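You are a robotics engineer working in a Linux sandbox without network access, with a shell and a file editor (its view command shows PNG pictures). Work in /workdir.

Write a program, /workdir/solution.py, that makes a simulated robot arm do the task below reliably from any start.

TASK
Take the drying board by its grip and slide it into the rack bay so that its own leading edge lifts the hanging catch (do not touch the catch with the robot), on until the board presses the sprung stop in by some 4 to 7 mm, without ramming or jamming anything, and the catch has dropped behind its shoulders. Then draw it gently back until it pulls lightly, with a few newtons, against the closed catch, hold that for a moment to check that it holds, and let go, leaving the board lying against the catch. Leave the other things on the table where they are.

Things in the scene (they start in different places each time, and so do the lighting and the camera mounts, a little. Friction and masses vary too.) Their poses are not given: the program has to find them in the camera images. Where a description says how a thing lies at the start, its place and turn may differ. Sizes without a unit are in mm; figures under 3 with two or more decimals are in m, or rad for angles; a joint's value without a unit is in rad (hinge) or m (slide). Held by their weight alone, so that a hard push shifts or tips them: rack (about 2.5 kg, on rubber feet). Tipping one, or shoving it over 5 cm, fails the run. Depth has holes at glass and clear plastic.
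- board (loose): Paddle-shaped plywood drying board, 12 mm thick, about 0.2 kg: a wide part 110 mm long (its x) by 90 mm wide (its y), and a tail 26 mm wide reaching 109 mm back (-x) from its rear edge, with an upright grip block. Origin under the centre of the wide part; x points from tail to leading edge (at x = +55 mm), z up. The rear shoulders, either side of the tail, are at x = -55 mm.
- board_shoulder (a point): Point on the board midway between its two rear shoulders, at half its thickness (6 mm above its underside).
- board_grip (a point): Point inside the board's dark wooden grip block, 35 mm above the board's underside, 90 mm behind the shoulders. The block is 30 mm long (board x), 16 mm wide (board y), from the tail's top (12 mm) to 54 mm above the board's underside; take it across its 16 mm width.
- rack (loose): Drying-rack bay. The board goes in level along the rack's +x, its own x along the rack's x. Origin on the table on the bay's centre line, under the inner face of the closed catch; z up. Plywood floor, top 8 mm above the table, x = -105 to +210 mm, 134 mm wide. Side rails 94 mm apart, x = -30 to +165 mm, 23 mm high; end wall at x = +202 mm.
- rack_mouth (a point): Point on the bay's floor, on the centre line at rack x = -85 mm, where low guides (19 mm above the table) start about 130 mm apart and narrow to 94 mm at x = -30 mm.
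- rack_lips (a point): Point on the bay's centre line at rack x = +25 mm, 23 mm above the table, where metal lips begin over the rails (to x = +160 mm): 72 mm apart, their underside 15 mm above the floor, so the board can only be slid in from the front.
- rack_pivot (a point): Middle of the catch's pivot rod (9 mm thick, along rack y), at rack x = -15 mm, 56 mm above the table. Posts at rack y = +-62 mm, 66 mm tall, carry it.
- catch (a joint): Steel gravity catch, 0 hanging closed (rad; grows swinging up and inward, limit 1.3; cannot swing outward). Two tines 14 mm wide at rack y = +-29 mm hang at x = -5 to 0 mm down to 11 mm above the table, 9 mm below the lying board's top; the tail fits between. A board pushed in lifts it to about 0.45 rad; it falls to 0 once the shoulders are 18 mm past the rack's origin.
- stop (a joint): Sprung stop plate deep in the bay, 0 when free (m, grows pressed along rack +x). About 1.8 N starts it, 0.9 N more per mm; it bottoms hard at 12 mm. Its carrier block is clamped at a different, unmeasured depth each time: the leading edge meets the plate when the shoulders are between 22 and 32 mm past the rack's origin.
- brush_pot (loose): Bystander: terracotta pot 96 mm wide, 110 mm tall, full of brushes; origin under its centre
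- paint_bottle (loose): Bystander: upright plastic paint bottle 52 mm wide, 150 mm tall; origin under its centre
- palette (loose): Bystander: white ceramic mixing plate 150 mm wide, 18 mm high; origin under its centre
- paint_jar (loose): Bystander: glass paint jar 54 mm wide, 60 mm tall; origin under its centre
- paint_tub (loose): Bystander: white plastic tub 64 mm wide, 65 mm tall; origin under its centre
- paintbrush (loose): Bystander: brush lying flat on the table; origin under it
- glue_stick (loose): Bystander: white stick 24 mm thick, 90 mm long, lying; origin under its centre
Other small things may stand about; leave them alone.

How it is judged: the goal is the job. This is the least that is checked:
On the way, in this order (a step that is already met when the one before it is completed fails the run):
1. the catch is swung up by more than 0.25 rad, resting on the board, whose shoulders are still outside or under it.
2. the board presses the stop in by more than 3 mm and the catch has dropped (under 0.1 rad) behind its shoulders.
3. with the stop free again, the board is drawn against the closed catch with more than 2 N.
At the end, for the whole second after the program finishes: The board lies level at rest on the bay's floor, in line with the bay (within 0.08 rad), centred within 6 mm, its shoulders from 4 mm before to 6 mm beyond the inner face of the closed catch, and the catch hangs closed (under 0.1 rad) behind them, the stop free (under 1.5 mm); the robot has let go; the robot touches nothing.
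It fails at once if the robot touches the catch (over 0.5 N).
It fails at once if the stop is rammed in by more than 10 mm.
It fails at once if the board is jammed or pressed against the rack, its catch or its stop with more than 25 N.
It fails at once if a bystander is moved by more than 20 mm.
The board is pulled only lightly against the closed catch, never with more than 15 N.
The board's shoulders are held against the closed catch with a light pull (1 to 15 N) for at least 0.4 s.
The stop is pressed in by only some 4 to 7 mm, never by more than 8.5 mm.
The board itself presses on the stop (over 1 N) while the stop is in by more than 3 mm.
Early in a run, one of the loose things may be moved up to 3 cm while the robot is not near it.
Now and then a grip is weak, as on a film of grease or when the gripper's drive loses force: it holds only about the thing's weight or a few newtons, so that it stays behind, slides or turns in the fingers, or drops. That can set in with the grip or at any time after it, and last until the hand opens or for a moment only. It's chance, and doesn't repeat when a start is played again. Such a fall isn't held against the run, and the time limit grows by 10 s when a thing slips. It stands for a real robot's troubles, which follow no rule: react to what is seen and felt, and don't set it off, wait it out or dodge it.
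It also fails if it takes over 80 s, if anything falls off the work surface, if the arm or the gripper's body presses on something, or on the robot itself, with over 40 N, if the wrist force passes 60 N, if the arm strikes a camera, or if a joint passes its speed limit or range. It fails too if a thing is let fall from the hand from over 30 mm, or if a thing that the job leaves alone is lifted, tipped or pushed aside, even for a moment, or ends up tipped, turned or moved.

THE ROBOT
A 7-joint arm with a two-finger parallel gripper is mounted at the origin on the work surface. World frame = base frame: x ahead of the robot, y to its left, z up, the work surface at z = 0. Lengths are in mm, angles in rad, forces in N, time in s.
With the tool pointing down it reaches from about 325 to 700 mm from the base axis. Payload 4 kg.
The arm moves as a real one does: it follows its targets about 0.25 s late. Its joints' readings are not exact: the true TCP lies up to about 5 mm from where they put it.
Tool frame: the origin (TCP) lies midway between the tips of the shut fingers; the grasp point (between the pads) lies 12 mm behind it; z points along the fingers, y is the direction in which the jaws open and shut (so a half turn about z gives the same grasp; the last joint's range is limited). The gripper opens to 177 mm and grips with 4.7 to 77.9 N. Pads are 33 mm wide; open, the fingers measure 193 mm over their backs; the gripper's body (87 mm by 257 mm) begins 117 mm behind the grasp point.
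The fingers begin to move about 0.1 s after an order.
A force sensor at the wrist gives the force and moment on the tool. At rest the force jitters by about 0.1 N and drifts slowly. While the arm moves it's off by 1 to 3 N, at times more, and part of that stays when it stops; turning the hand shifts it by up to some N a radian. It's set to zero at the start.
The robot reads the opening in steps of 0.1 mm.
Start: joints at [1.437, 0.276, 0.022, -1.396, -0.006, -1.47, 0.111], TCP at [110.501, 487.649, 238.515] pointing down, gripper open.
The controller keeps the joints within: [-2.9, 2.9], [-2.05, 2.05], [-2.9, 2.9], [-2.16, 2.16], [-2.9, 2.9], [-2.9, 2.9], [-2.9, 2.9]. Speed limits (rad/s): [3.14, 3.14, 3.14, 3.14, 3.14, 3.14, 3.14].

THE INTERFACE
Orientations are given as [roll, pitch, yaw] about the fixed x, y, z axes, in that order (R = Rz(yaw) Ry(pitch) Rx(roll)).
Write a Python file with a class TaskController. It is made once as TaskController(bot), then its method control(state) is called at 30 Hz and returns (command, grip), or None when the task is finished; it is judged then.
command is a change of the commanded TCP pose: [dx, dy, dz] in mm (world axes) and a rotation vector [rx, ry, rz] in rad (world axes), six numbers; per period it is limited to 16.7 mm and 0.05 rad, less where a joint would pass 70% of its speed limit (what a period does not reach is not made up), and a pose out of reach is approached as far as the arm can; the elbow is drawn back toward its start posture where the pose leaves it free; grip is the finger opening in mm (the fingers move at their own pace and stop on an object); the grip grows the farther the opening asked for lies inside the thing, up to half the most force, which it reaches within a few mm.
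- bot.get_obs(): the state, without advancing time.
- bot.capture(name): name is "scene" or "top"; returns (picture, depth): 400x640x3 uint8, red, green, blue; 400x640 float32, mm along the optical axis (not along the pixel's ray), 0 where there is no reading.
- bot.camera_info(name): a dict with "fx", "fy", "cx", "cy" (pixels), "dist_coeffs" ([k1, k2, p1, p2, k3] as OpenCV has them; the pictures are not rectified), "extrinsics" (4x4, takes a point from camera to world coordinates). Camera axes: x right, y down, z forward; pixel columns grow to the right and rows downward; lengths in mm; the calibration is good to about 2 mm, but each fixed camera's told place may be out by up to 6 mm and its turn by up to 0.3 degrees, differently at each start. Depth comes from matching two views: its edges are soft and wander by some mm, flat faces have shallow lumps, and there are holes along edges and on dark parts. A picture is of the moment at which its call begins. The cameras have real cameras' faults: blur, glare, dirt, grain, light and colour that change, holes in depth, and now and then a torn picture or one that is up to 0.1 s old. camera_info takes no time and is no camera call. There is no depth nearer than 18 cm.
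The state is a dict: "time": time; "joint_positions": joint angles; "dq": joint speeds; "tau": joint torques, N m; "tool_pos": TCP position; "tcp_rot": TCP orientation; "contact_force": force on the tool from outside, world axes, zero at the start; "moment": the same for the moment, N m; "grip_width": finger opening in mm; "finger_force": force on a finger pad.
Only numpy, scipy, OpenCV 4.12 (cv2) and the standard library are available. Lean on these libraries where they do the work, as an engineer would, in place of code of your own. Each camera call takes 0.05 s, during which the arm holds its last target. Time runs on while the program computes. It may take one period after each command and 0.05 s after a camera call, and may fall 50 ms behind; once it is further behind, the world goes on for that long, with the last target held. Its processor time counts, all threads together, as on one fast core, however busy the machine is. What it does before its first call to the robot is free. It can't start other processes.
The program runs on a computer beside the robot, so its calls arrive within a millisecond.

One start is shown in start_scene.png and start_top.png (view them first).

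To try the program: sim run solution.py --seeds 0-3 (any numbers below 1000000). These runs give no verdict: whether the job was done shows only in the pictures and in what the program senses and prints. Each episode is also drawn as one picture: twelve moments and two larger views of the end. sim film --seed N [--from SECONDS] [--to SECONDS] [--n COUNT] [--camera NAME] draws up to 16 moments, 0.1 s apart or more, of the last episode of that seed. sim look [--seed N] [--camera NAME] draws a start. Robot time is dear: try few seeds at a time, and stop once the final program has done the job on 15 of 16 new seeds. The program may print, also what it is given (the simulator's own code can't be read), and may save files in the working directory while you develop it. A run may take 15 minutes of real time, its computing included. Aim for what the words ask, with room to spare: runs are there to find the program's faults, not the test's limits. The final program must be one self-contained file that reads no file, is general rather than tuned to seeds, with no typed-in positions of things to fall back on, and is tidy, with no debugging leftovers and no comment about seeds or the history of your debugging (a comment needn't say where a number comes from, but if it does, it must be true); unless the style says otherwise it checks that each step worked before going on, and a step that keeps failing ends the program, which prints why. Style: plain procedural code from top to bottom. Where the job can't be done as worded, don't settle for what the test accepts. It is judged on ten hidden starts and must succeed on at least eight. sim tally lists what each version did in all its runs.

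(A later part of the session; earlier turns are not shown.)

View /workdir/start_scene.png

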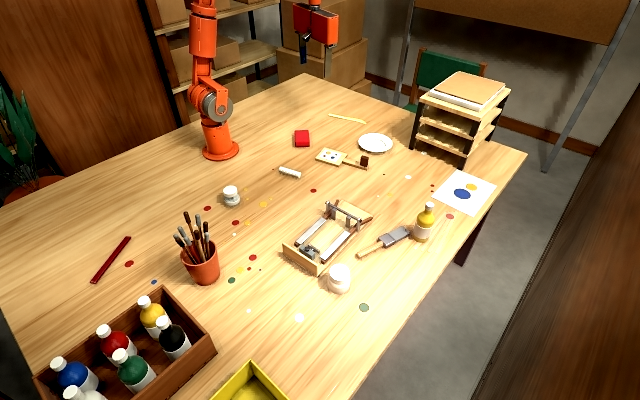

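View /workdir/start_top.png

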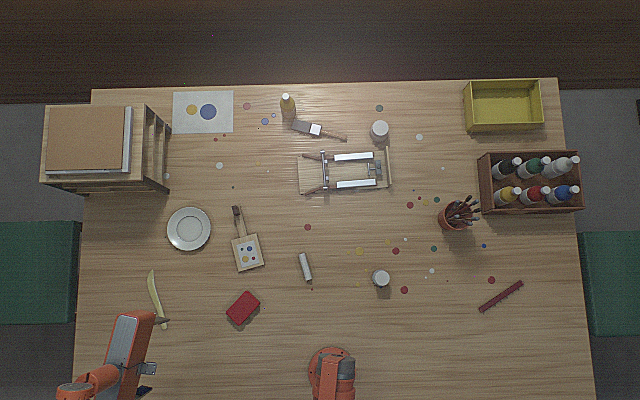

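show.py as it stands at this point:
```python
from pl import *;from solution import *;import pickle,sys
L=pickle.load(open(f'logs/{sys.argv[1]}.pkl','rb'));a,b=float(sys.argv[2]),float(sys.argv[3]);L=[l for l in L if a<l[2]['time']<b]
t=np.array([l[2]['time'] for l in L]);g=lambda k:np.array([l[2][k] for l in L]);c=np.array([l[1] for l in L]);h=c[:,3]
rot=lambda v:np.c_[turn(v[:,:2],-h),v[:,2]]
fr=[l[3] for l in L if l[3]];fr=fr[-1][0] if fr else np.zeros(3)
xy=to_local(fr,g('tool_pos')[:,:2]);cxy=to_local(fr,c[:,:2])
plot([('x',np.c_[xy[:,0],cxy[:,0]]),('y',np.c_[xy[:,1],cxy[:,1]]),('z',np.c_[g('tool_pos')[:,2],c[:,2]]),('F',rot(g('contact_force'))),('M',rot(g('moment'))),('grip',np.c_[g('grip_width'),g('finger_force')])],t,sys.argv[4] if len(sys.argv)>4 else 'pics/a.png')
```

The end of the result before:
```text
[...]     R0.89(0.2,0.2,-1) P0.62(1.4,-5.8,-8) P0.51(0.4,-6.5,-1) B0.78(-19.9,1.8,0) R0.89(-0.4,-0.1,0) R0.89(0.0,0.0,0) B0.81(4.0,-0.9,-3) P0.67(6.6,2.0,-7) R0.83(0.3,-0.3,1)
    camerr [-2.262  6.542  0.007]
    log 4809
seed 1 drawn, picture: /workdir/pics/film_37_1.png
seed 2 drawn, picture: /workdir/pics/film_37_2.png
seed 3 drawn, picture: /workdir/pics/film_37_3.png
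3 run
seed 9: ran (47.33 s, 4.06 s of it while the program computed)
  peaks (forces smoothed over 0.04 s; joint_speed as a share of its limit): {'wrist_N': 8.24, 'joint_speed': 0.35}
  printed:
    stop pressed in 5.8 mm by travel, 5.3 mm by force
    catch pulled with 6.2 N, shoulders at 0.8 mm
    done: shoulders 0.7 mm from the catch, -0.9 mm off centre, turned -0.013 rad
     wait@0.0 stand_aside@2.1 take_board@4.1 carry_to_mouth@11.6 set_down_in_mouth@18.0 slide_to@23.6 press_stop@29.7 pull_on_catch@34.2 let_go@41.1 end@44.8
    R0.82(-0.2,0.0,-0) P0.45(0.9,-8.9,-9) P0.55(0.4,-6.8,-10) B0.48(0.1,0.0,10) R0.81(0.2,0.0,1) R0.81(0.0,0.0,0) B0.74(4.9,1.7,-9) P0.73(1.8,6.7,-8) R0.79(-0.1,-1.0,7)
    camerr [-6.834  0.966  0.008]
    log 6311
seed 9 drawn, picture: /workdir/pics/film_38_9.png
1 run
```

```bash
cd /workdir; python3 show.py 4809 19 42; python3 show.py 4997 33 40 pics/b.png
```

View /workdir/pics/a.png

View /workdir/pics/b.png

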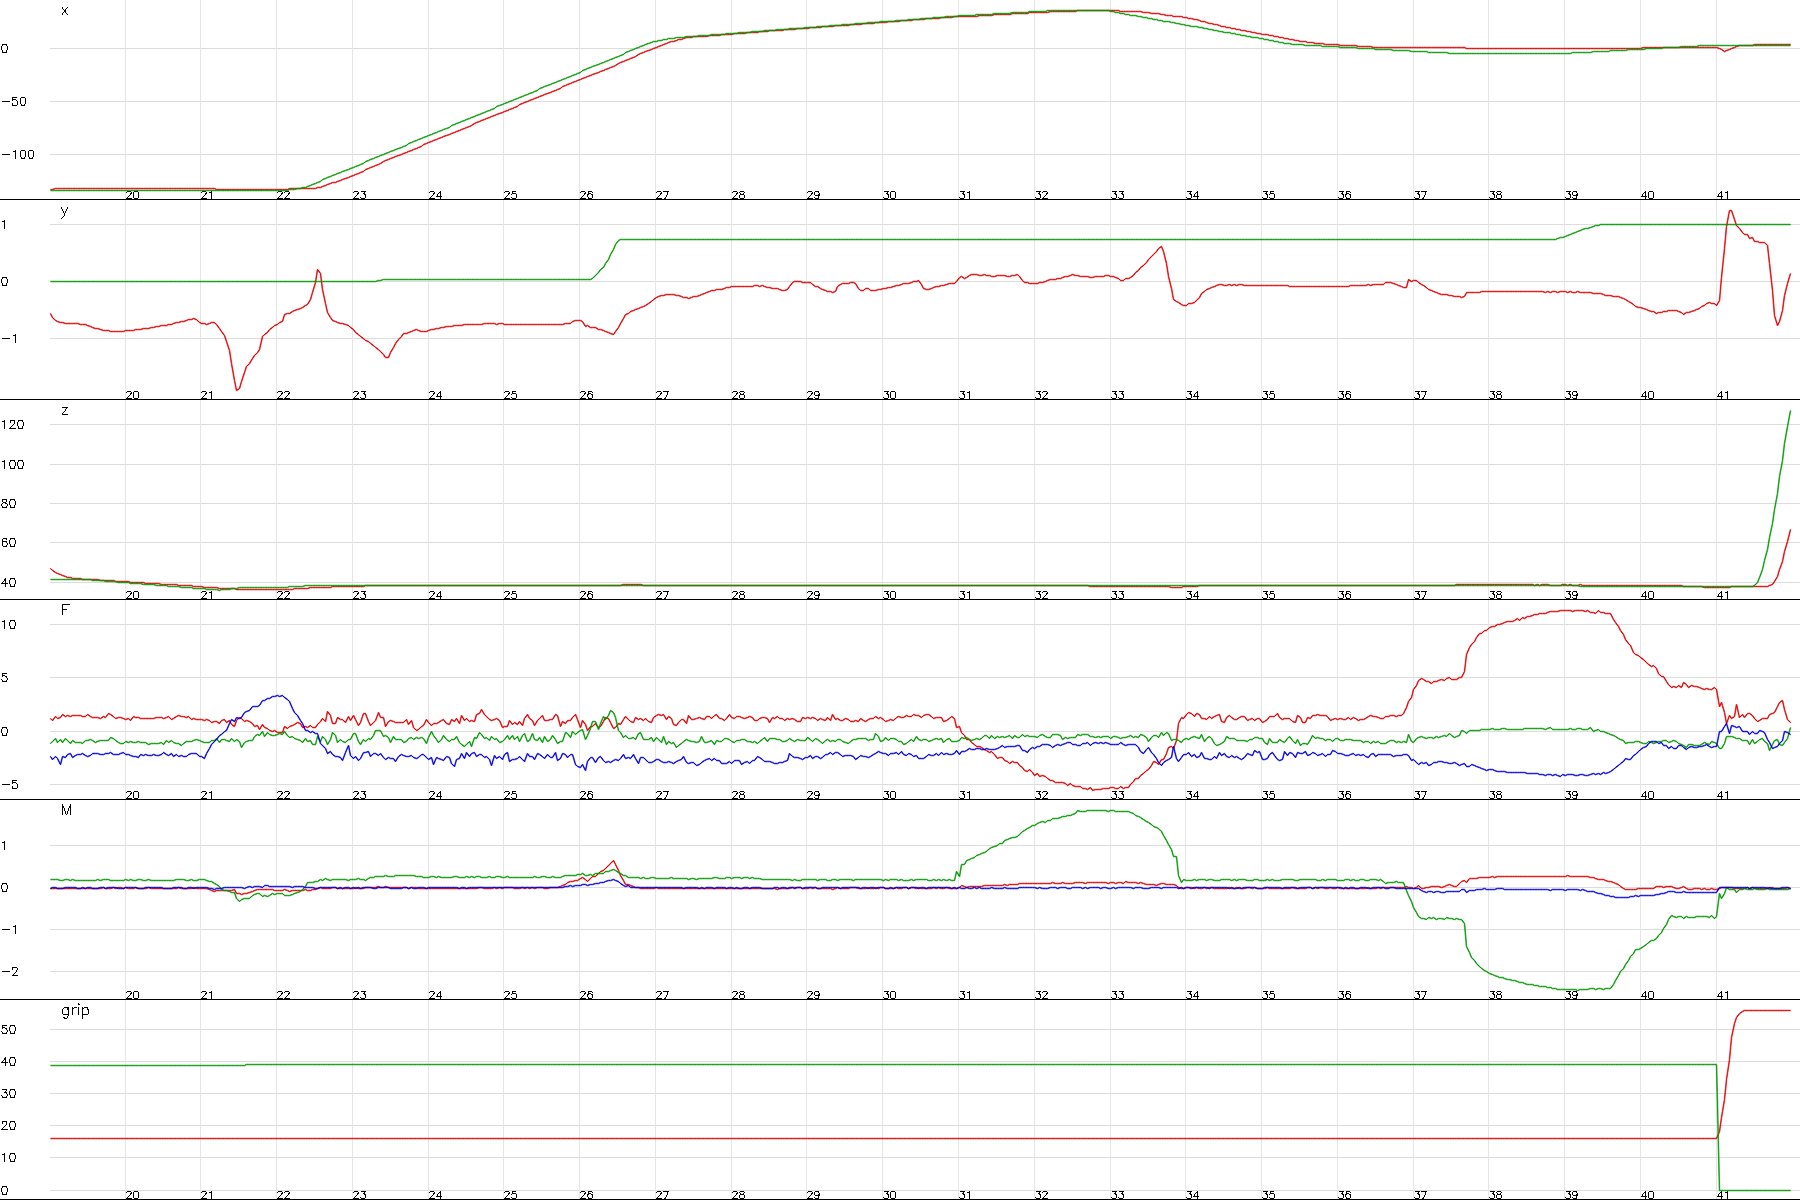

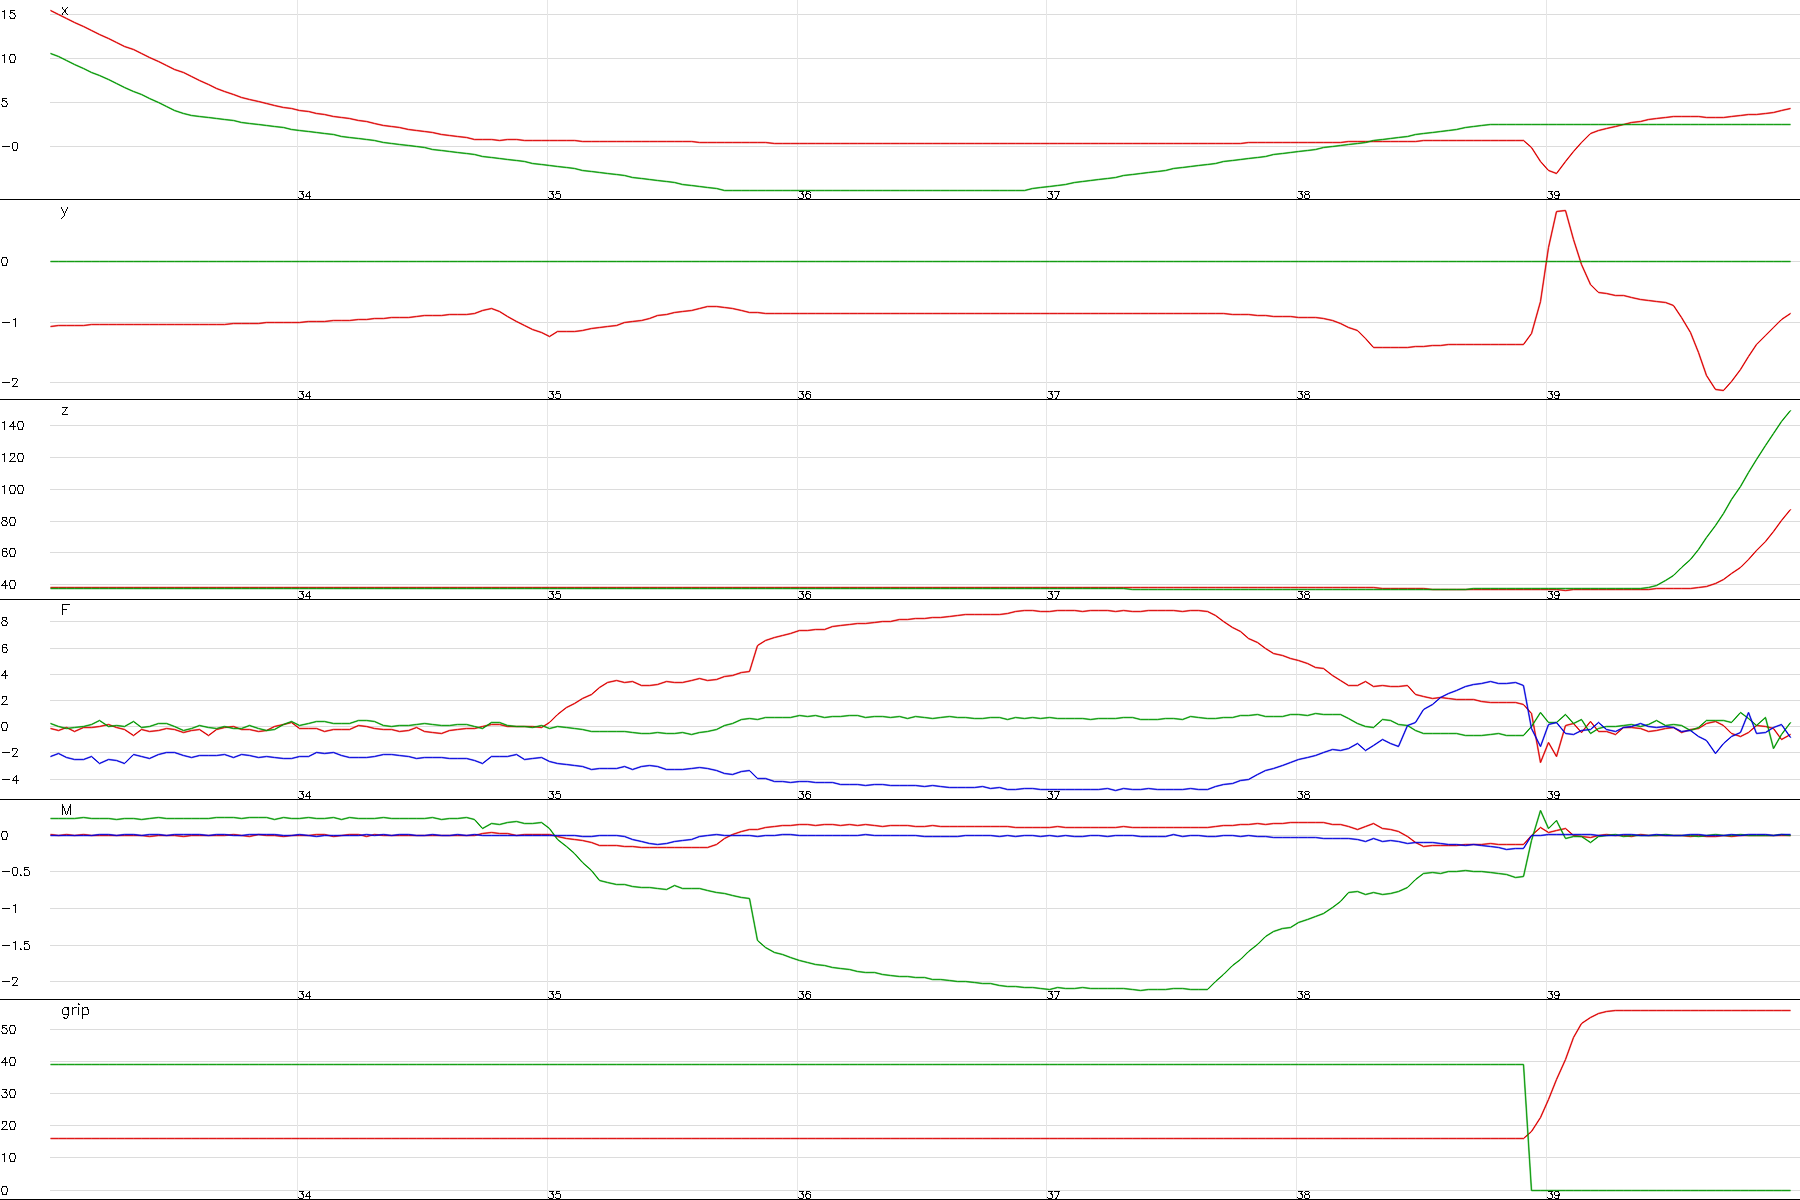

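```bash
cd /workdir; python3 - <<'E'
import pickle,numpy as np
np.set_printoptions(precision=2,suppress=True)
L=pickle.load(open('logs/4809.pkl','rb'))
for l in L[:12]:print(round(l[2]['time'],2),l[2]['tool_pos'],l[2]['tcp_rot'])
for l in L[50:260:8]:print(l[0],round(l[2]['time'],2),l[2]['tool_pos']-l[1][:3],1000*l[2]['tcp_rot'][1],1000*(l[2]['tcp_rot'][2]-l[1][3]))
E
sed -n '/^def look/,/^def map_cells/p;/^def take_board/,/^# -.*in the bay/p' solution.py
```

```text
0.0 [108.1  489.08 236.3 ] [-3.14  0.    1.35]
1.32 [108.13 489.13 236.35] [-3.14  0.    1.35]
1.35 [108.13 489.13 236.35] [-3.14  0.    1.35]
1.38 [108.13 489.13 236.35] [-3.14  0.    1.35]
1.42 [108.13 489.13 236.35] [-3.14  0.    1.35]
1.45 [108.13 489.13 236.35] [-3.14  0.    1.35]
1.48 [108.13 489.13 236.35] [-3.14  0.    1.35]
1.52 [108.13 489.13 236.35] [-3.14  0.    1.35]
1.55 [108.14 489.13 236.35] [-3.14  0.    1.35]
1.58 [108.13 489.13 236.35] [-3.14  0.    1.35]
1.62 [108.13 489.13 236.35] [-3.14  0.    1.35]
1.65 [108.14 489.13 236.35] [-3.14  0.    1.35]
stand_aside 2.95 [-37.59  26.83   3.65] -0.11993681159783165 177.7784912858249
stand_aside 3.22 [-8.65  5.57  3.04] -2.25561067497293 44.73649612698827
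stand_aside 3.48 [ 0.37 -0.33  2.31] 0.5491870076219652 0.30116134802593564
stand_aside 3.75 [ 2.45 -0.48  1.34] 0.9204695039084498 -3.9187651447059046
take_board 5.11 [-4.26  5.26  2.47] 0.34290772781098156 -1.0362306769469767
take_board 5.38 [-31.33  57.84  22.54] 0.3835124714379745 -0.43302959713437117
take_board 5.64 [-32.39  64.26  27.51] -4.092604514891907 -0.41314936518982437
take_board 5.91 [-7.82 14.29  8.84] -3.9393287539644106 2.5257606348486616
take_board 6.17 [-1.75  1.07  1.82] -1.5384658610722024 0.2108215941881708
take_board 6.72 [ 1.46 -1.03 11.98] 1.6578583343671571 1.288071839499652
take_board 6.99 [ 7.13 -1.29 43.14] -2.1202028241611437 2.8770842019772704
take_board 7.26 [ 8.03 -2.04 43.38] -4.013618678246456 4.013264131310118
take_board 7.53 [ 2.21 -1.65 13.51] -2.718442441296043 2.33652479020377
take_board 7.79 [-0.17 -0.91  2.27] -1.0462928432477536 -0.15963674927030325
take_board 8.06 [-0.81 -0.72  1.62] 0.2000057107529596 -0.9336302582448608
take_board 8.32 [-0.66 -0.92  7.48] -0.476874947993311 -0.5065712466042205
take_board 8.59 [-0.71 -1.02 11.27] -0.20408988665154837 -0.37809838923461014
take_board 8.86 [-0.74 -1.06 10.31] 0.023182844047120454 -0.35022030902318035
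take_board 9.12 [-0.77 -1.07  4.82] 0.06511009536969148 -0.33135291876149053
take_board 9.39 [-0.74 -1.07  0.78] -0.07839314818625098 -0.326273087586898
take_board 9.66 [-0.77 -1.07 -0.07] 0.06837806136306135 -0.3109144778935258
take_board 9.93 [-0.93 -1.16 -0.56] 0.8454788926377521 -0.30701878999148113
take_board 10.19 [-1.09 -1.25 -0.98] 1.6460489670289125 -0.3235435908276185
take_board 10.46 [-1.17 -0.77 -0.93] 1.4436036686300557 -3.045802950427529
carry_to_mouth 11.06 [-1.23 -1.24 -1.05] 1.1179435127379733 -0.8936219980949234
carry_to_mouth 11.32 [ -1.75  -1.54 -16.08] 0.8236662700986663 0.18918572326534489
carry_to_mouth 11.59 [ -1.25  -1.28 -25.43] 0.6720861586344551 0.050694883939522706
def look(bot):
    """A view from the top camera. The median of three pictures drops a torn one."""
    shots = [bot.capture("top") for _ in range(3)]
    picture = np.median([s[0] for s in shots], axis=0).astype(np.float32)
    depths = np.array([s[1] for s in shots])
    depth = depths.sum(0) / np.maximum((depths > 0).sum(0), 1)
    return {"log": np.log(cv2.GaussianBlur(picture, (0, 0), 0.6) + 15), "depth": depth,
            **bot.camera_info("top")}


def project(view, points):
    """Pixel columns and rows of world points."""
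    pose = view["extrinsics"]
    cam = (points - pose[:3, 3]) @ pose[:3, :3]
    x, y = cam[..., 0] / cam[..., 2], cam[..., 1] / cam[..., 2]
    r2 = x * x + y * y
    scale = 1 + r2 * (view["dist_coeffs"][0] + r2 * view["dist_coeffs"][1])
    return ((view["fx"] * x * scale + view["cx"]).astype(np.float32),
            (view["fy"] * y * scale + view["cy"]).astype(np.float32))


def height_map(view):
    """Heights over the table on a grid, with the depth's bias at the table taken out."""
    rows, cols = np.nonzero(view["depth"])
    matrix = np.array([[view["fx"], 0, view["cx"]], [0, view["fy"], view["cy"]], [0, 0, 1]])
    rays = cv2.undistortPoints(np.c_[cols, rows].astype(np.float32)[:, None], matrix,
                               np.asarray(view["dist_coeffs"]))[:, 0]
    eye = view["extrinsics"][:3, 3]
    points = np.c_[rays, np.ones(len(rays))] * view["depth"][rows, cols, None]
    points = points @ view["extrinsics"][:3, :3].T + eye
    cells = (points[:, :2] - MAP_CORNER) / MAP_CELL
    points = points[np.all((cells > 0) & (cells < MAP_SHAPE), axis=1)]
    plane = np.c_[points[:, :2], np.ones(len(points))]
    table = np.median(points[:, 2])
    for band in (15, 7, 4):
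        flat = np.abs(points[:, 2] - table) < band
        table = plane @ np.linalg.lstsq(plane[flat], points[flat, 2], rcond=None)[0]
    points = eye + (points - eye) * (eye[2] / (eye[2] - table))[:, None]
    heights = np.full(MAP_SHAPE, -np.inf, np.float32)
    np.maximum.at(heights, map_cells(points[:, :2]), points[:, 2])
    filled = np.maximum(cv2.dilate(heights, np.ones((3, 3))), 0)
    return np.where(np.isfinite(heights), heights, filled)


def map_cells(xy):
def take_board(hand, scene, z):
    """Grip the board that lies at height z. Returns the empty hand's wrench."""
    def above_grip(height):
        return np.insert(grip_pose(hand, scene.board), 2, height)

    choose_grasp(hand, scene)
    hand.grip = OPENING
    yield from move(hand, above_grip(HOVER_Z), 350)
    view = look(hand.bot)
    calibrate(hand, view)
    seen = locate(view, BOARD_EDGES, scene.board, z, SHIFTED, least=0.85 * scene.score)
    if seen is not None:                                        # the arm may hide the board here
        scene.board = seen
    yield from move(hand, above_grip(z + 66), 200, limit=8)
    yield from move(hand, above_grip(z + GRIP_Z), 45, limit=5)
    yield from wait(hand, 0.2)
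    empty = wrench(hand, 6)
    while hand.grip > 0:
        hand.grip = max(hand.grip - 3, 0)
        yield from tick(hand)
    yield from wait(hand, 0.2)
    check_grip(hand)
    return empty


def obstacle_map(first_heights, scene):
    """Heights of everything but the board and the arm, which stood elsewhere in the first map."""
    heights = np.minimum(scene.heights, cv2.dilate(first_heights, np.ones((17, 17))))
    cells = MAP_CORNER + MAP_CELL * np.moveaxis(np.indices(MAP_SHAPE), 0, -1)
    heights[covered(BOARD_BOXES, to_local(scene.board, cells), 16) > 0] = 0
    return np.maximum(heights, covered(RACK_BOXES, to_local(scene.rack, cells)))


def footprint(margin):
    """Points under the board and a margin round it, in the board's frame."""
    grid = np.stack(np.meshgrid(np.arange(-190, 80, 3.0), np.arange(-69, 70, 3.0)), -1)
    return grid[covered(BOARD_BOXES, grid, margin) > 0]


def plan_carry(start, goal, heights):
    """Path (x, y, heading) between hand poses, and the height of what the board passes over.

    The board may turn about any of several points along it; the lowest way within reach wins.
    """
    under = footprint(20) - (GRIP_X, 0)
    angle = goal[2] - start[2]
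    reach = max(700, np.linalg.norm(start[:2]), np.linalg.norm(goal[:2])) + 1
    plans = []
    for lever in (100, 50, 150, 0):
        ends = [to_world(pose, (lever, 0)) for pose in (start, goal)]
        shares = ease(np.linalg.norm(ends[1] - ends[0]), angle, 160, turn_rate=1.0)[:, None]
        headings = start[2] + angle * shares
        xy = ends[0] + shares * (ends[1] - ends[0]) - turn((lever, 0), headings[:, 0])
        radii = np.linalg.norm(xy, axis=1)
        top = heights[map_cells(xy[:, None] + turn(under, headings))].max()
        plans.append((radii.max() > reach or radii.min() < 325, max(top, 22), np.c_[xy, headings]))
    _, top, path = min(plans, key=lambda plan: plan[:2])
    return path, top


def carry_to_mouth(hand, scene, first_heights, empty):
    """Lift the board just clear of what is in the way and bring it over the rack's mouth."""
    seen = locate(look(hand.bot), RACK_EDGES, scene.rack, reach=SHIFTED, least=0.75)
    if seen is not None:
        scene.rack = seen
    scene.obstacles = obstacle_map(first_heights, scene)
    goal = grip_pose(hand, in_line(scene.rack, ARRIVE_X))
    goal[2] = nearest_heading(hand, goal[2])
    if lies_in_bay(scene, ARRIVE_X):                            # draw it out from under the catch's rod
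        yield from move(hand, np.r_[goal[:2], hand.pose[2] + 2, hand.pose[3]], 40, 8, check_grip)
    path, top = plan_carry(hand.pose[[0, 1, 3]], goal, scene.obstacles)
    z = GRIP_Z + top + 14
    yield from move_to_height(hand, z, 100, check=check_grip)
    if wrench(hand, 6)[4] - empty[4] < 0.12:
        raise Trouble("the board did not come up level")
    yield from wait(hand, 0.2)
    yield from follow(hand, np.insert(path, 2, z, axis=1), 7, check_carried)
    if top > 30:
        yield from move_to_height(hand, GRIP_Z + 36, 80, 6, check_grip)


# ------------------------------------------------------------------ in the bay
```

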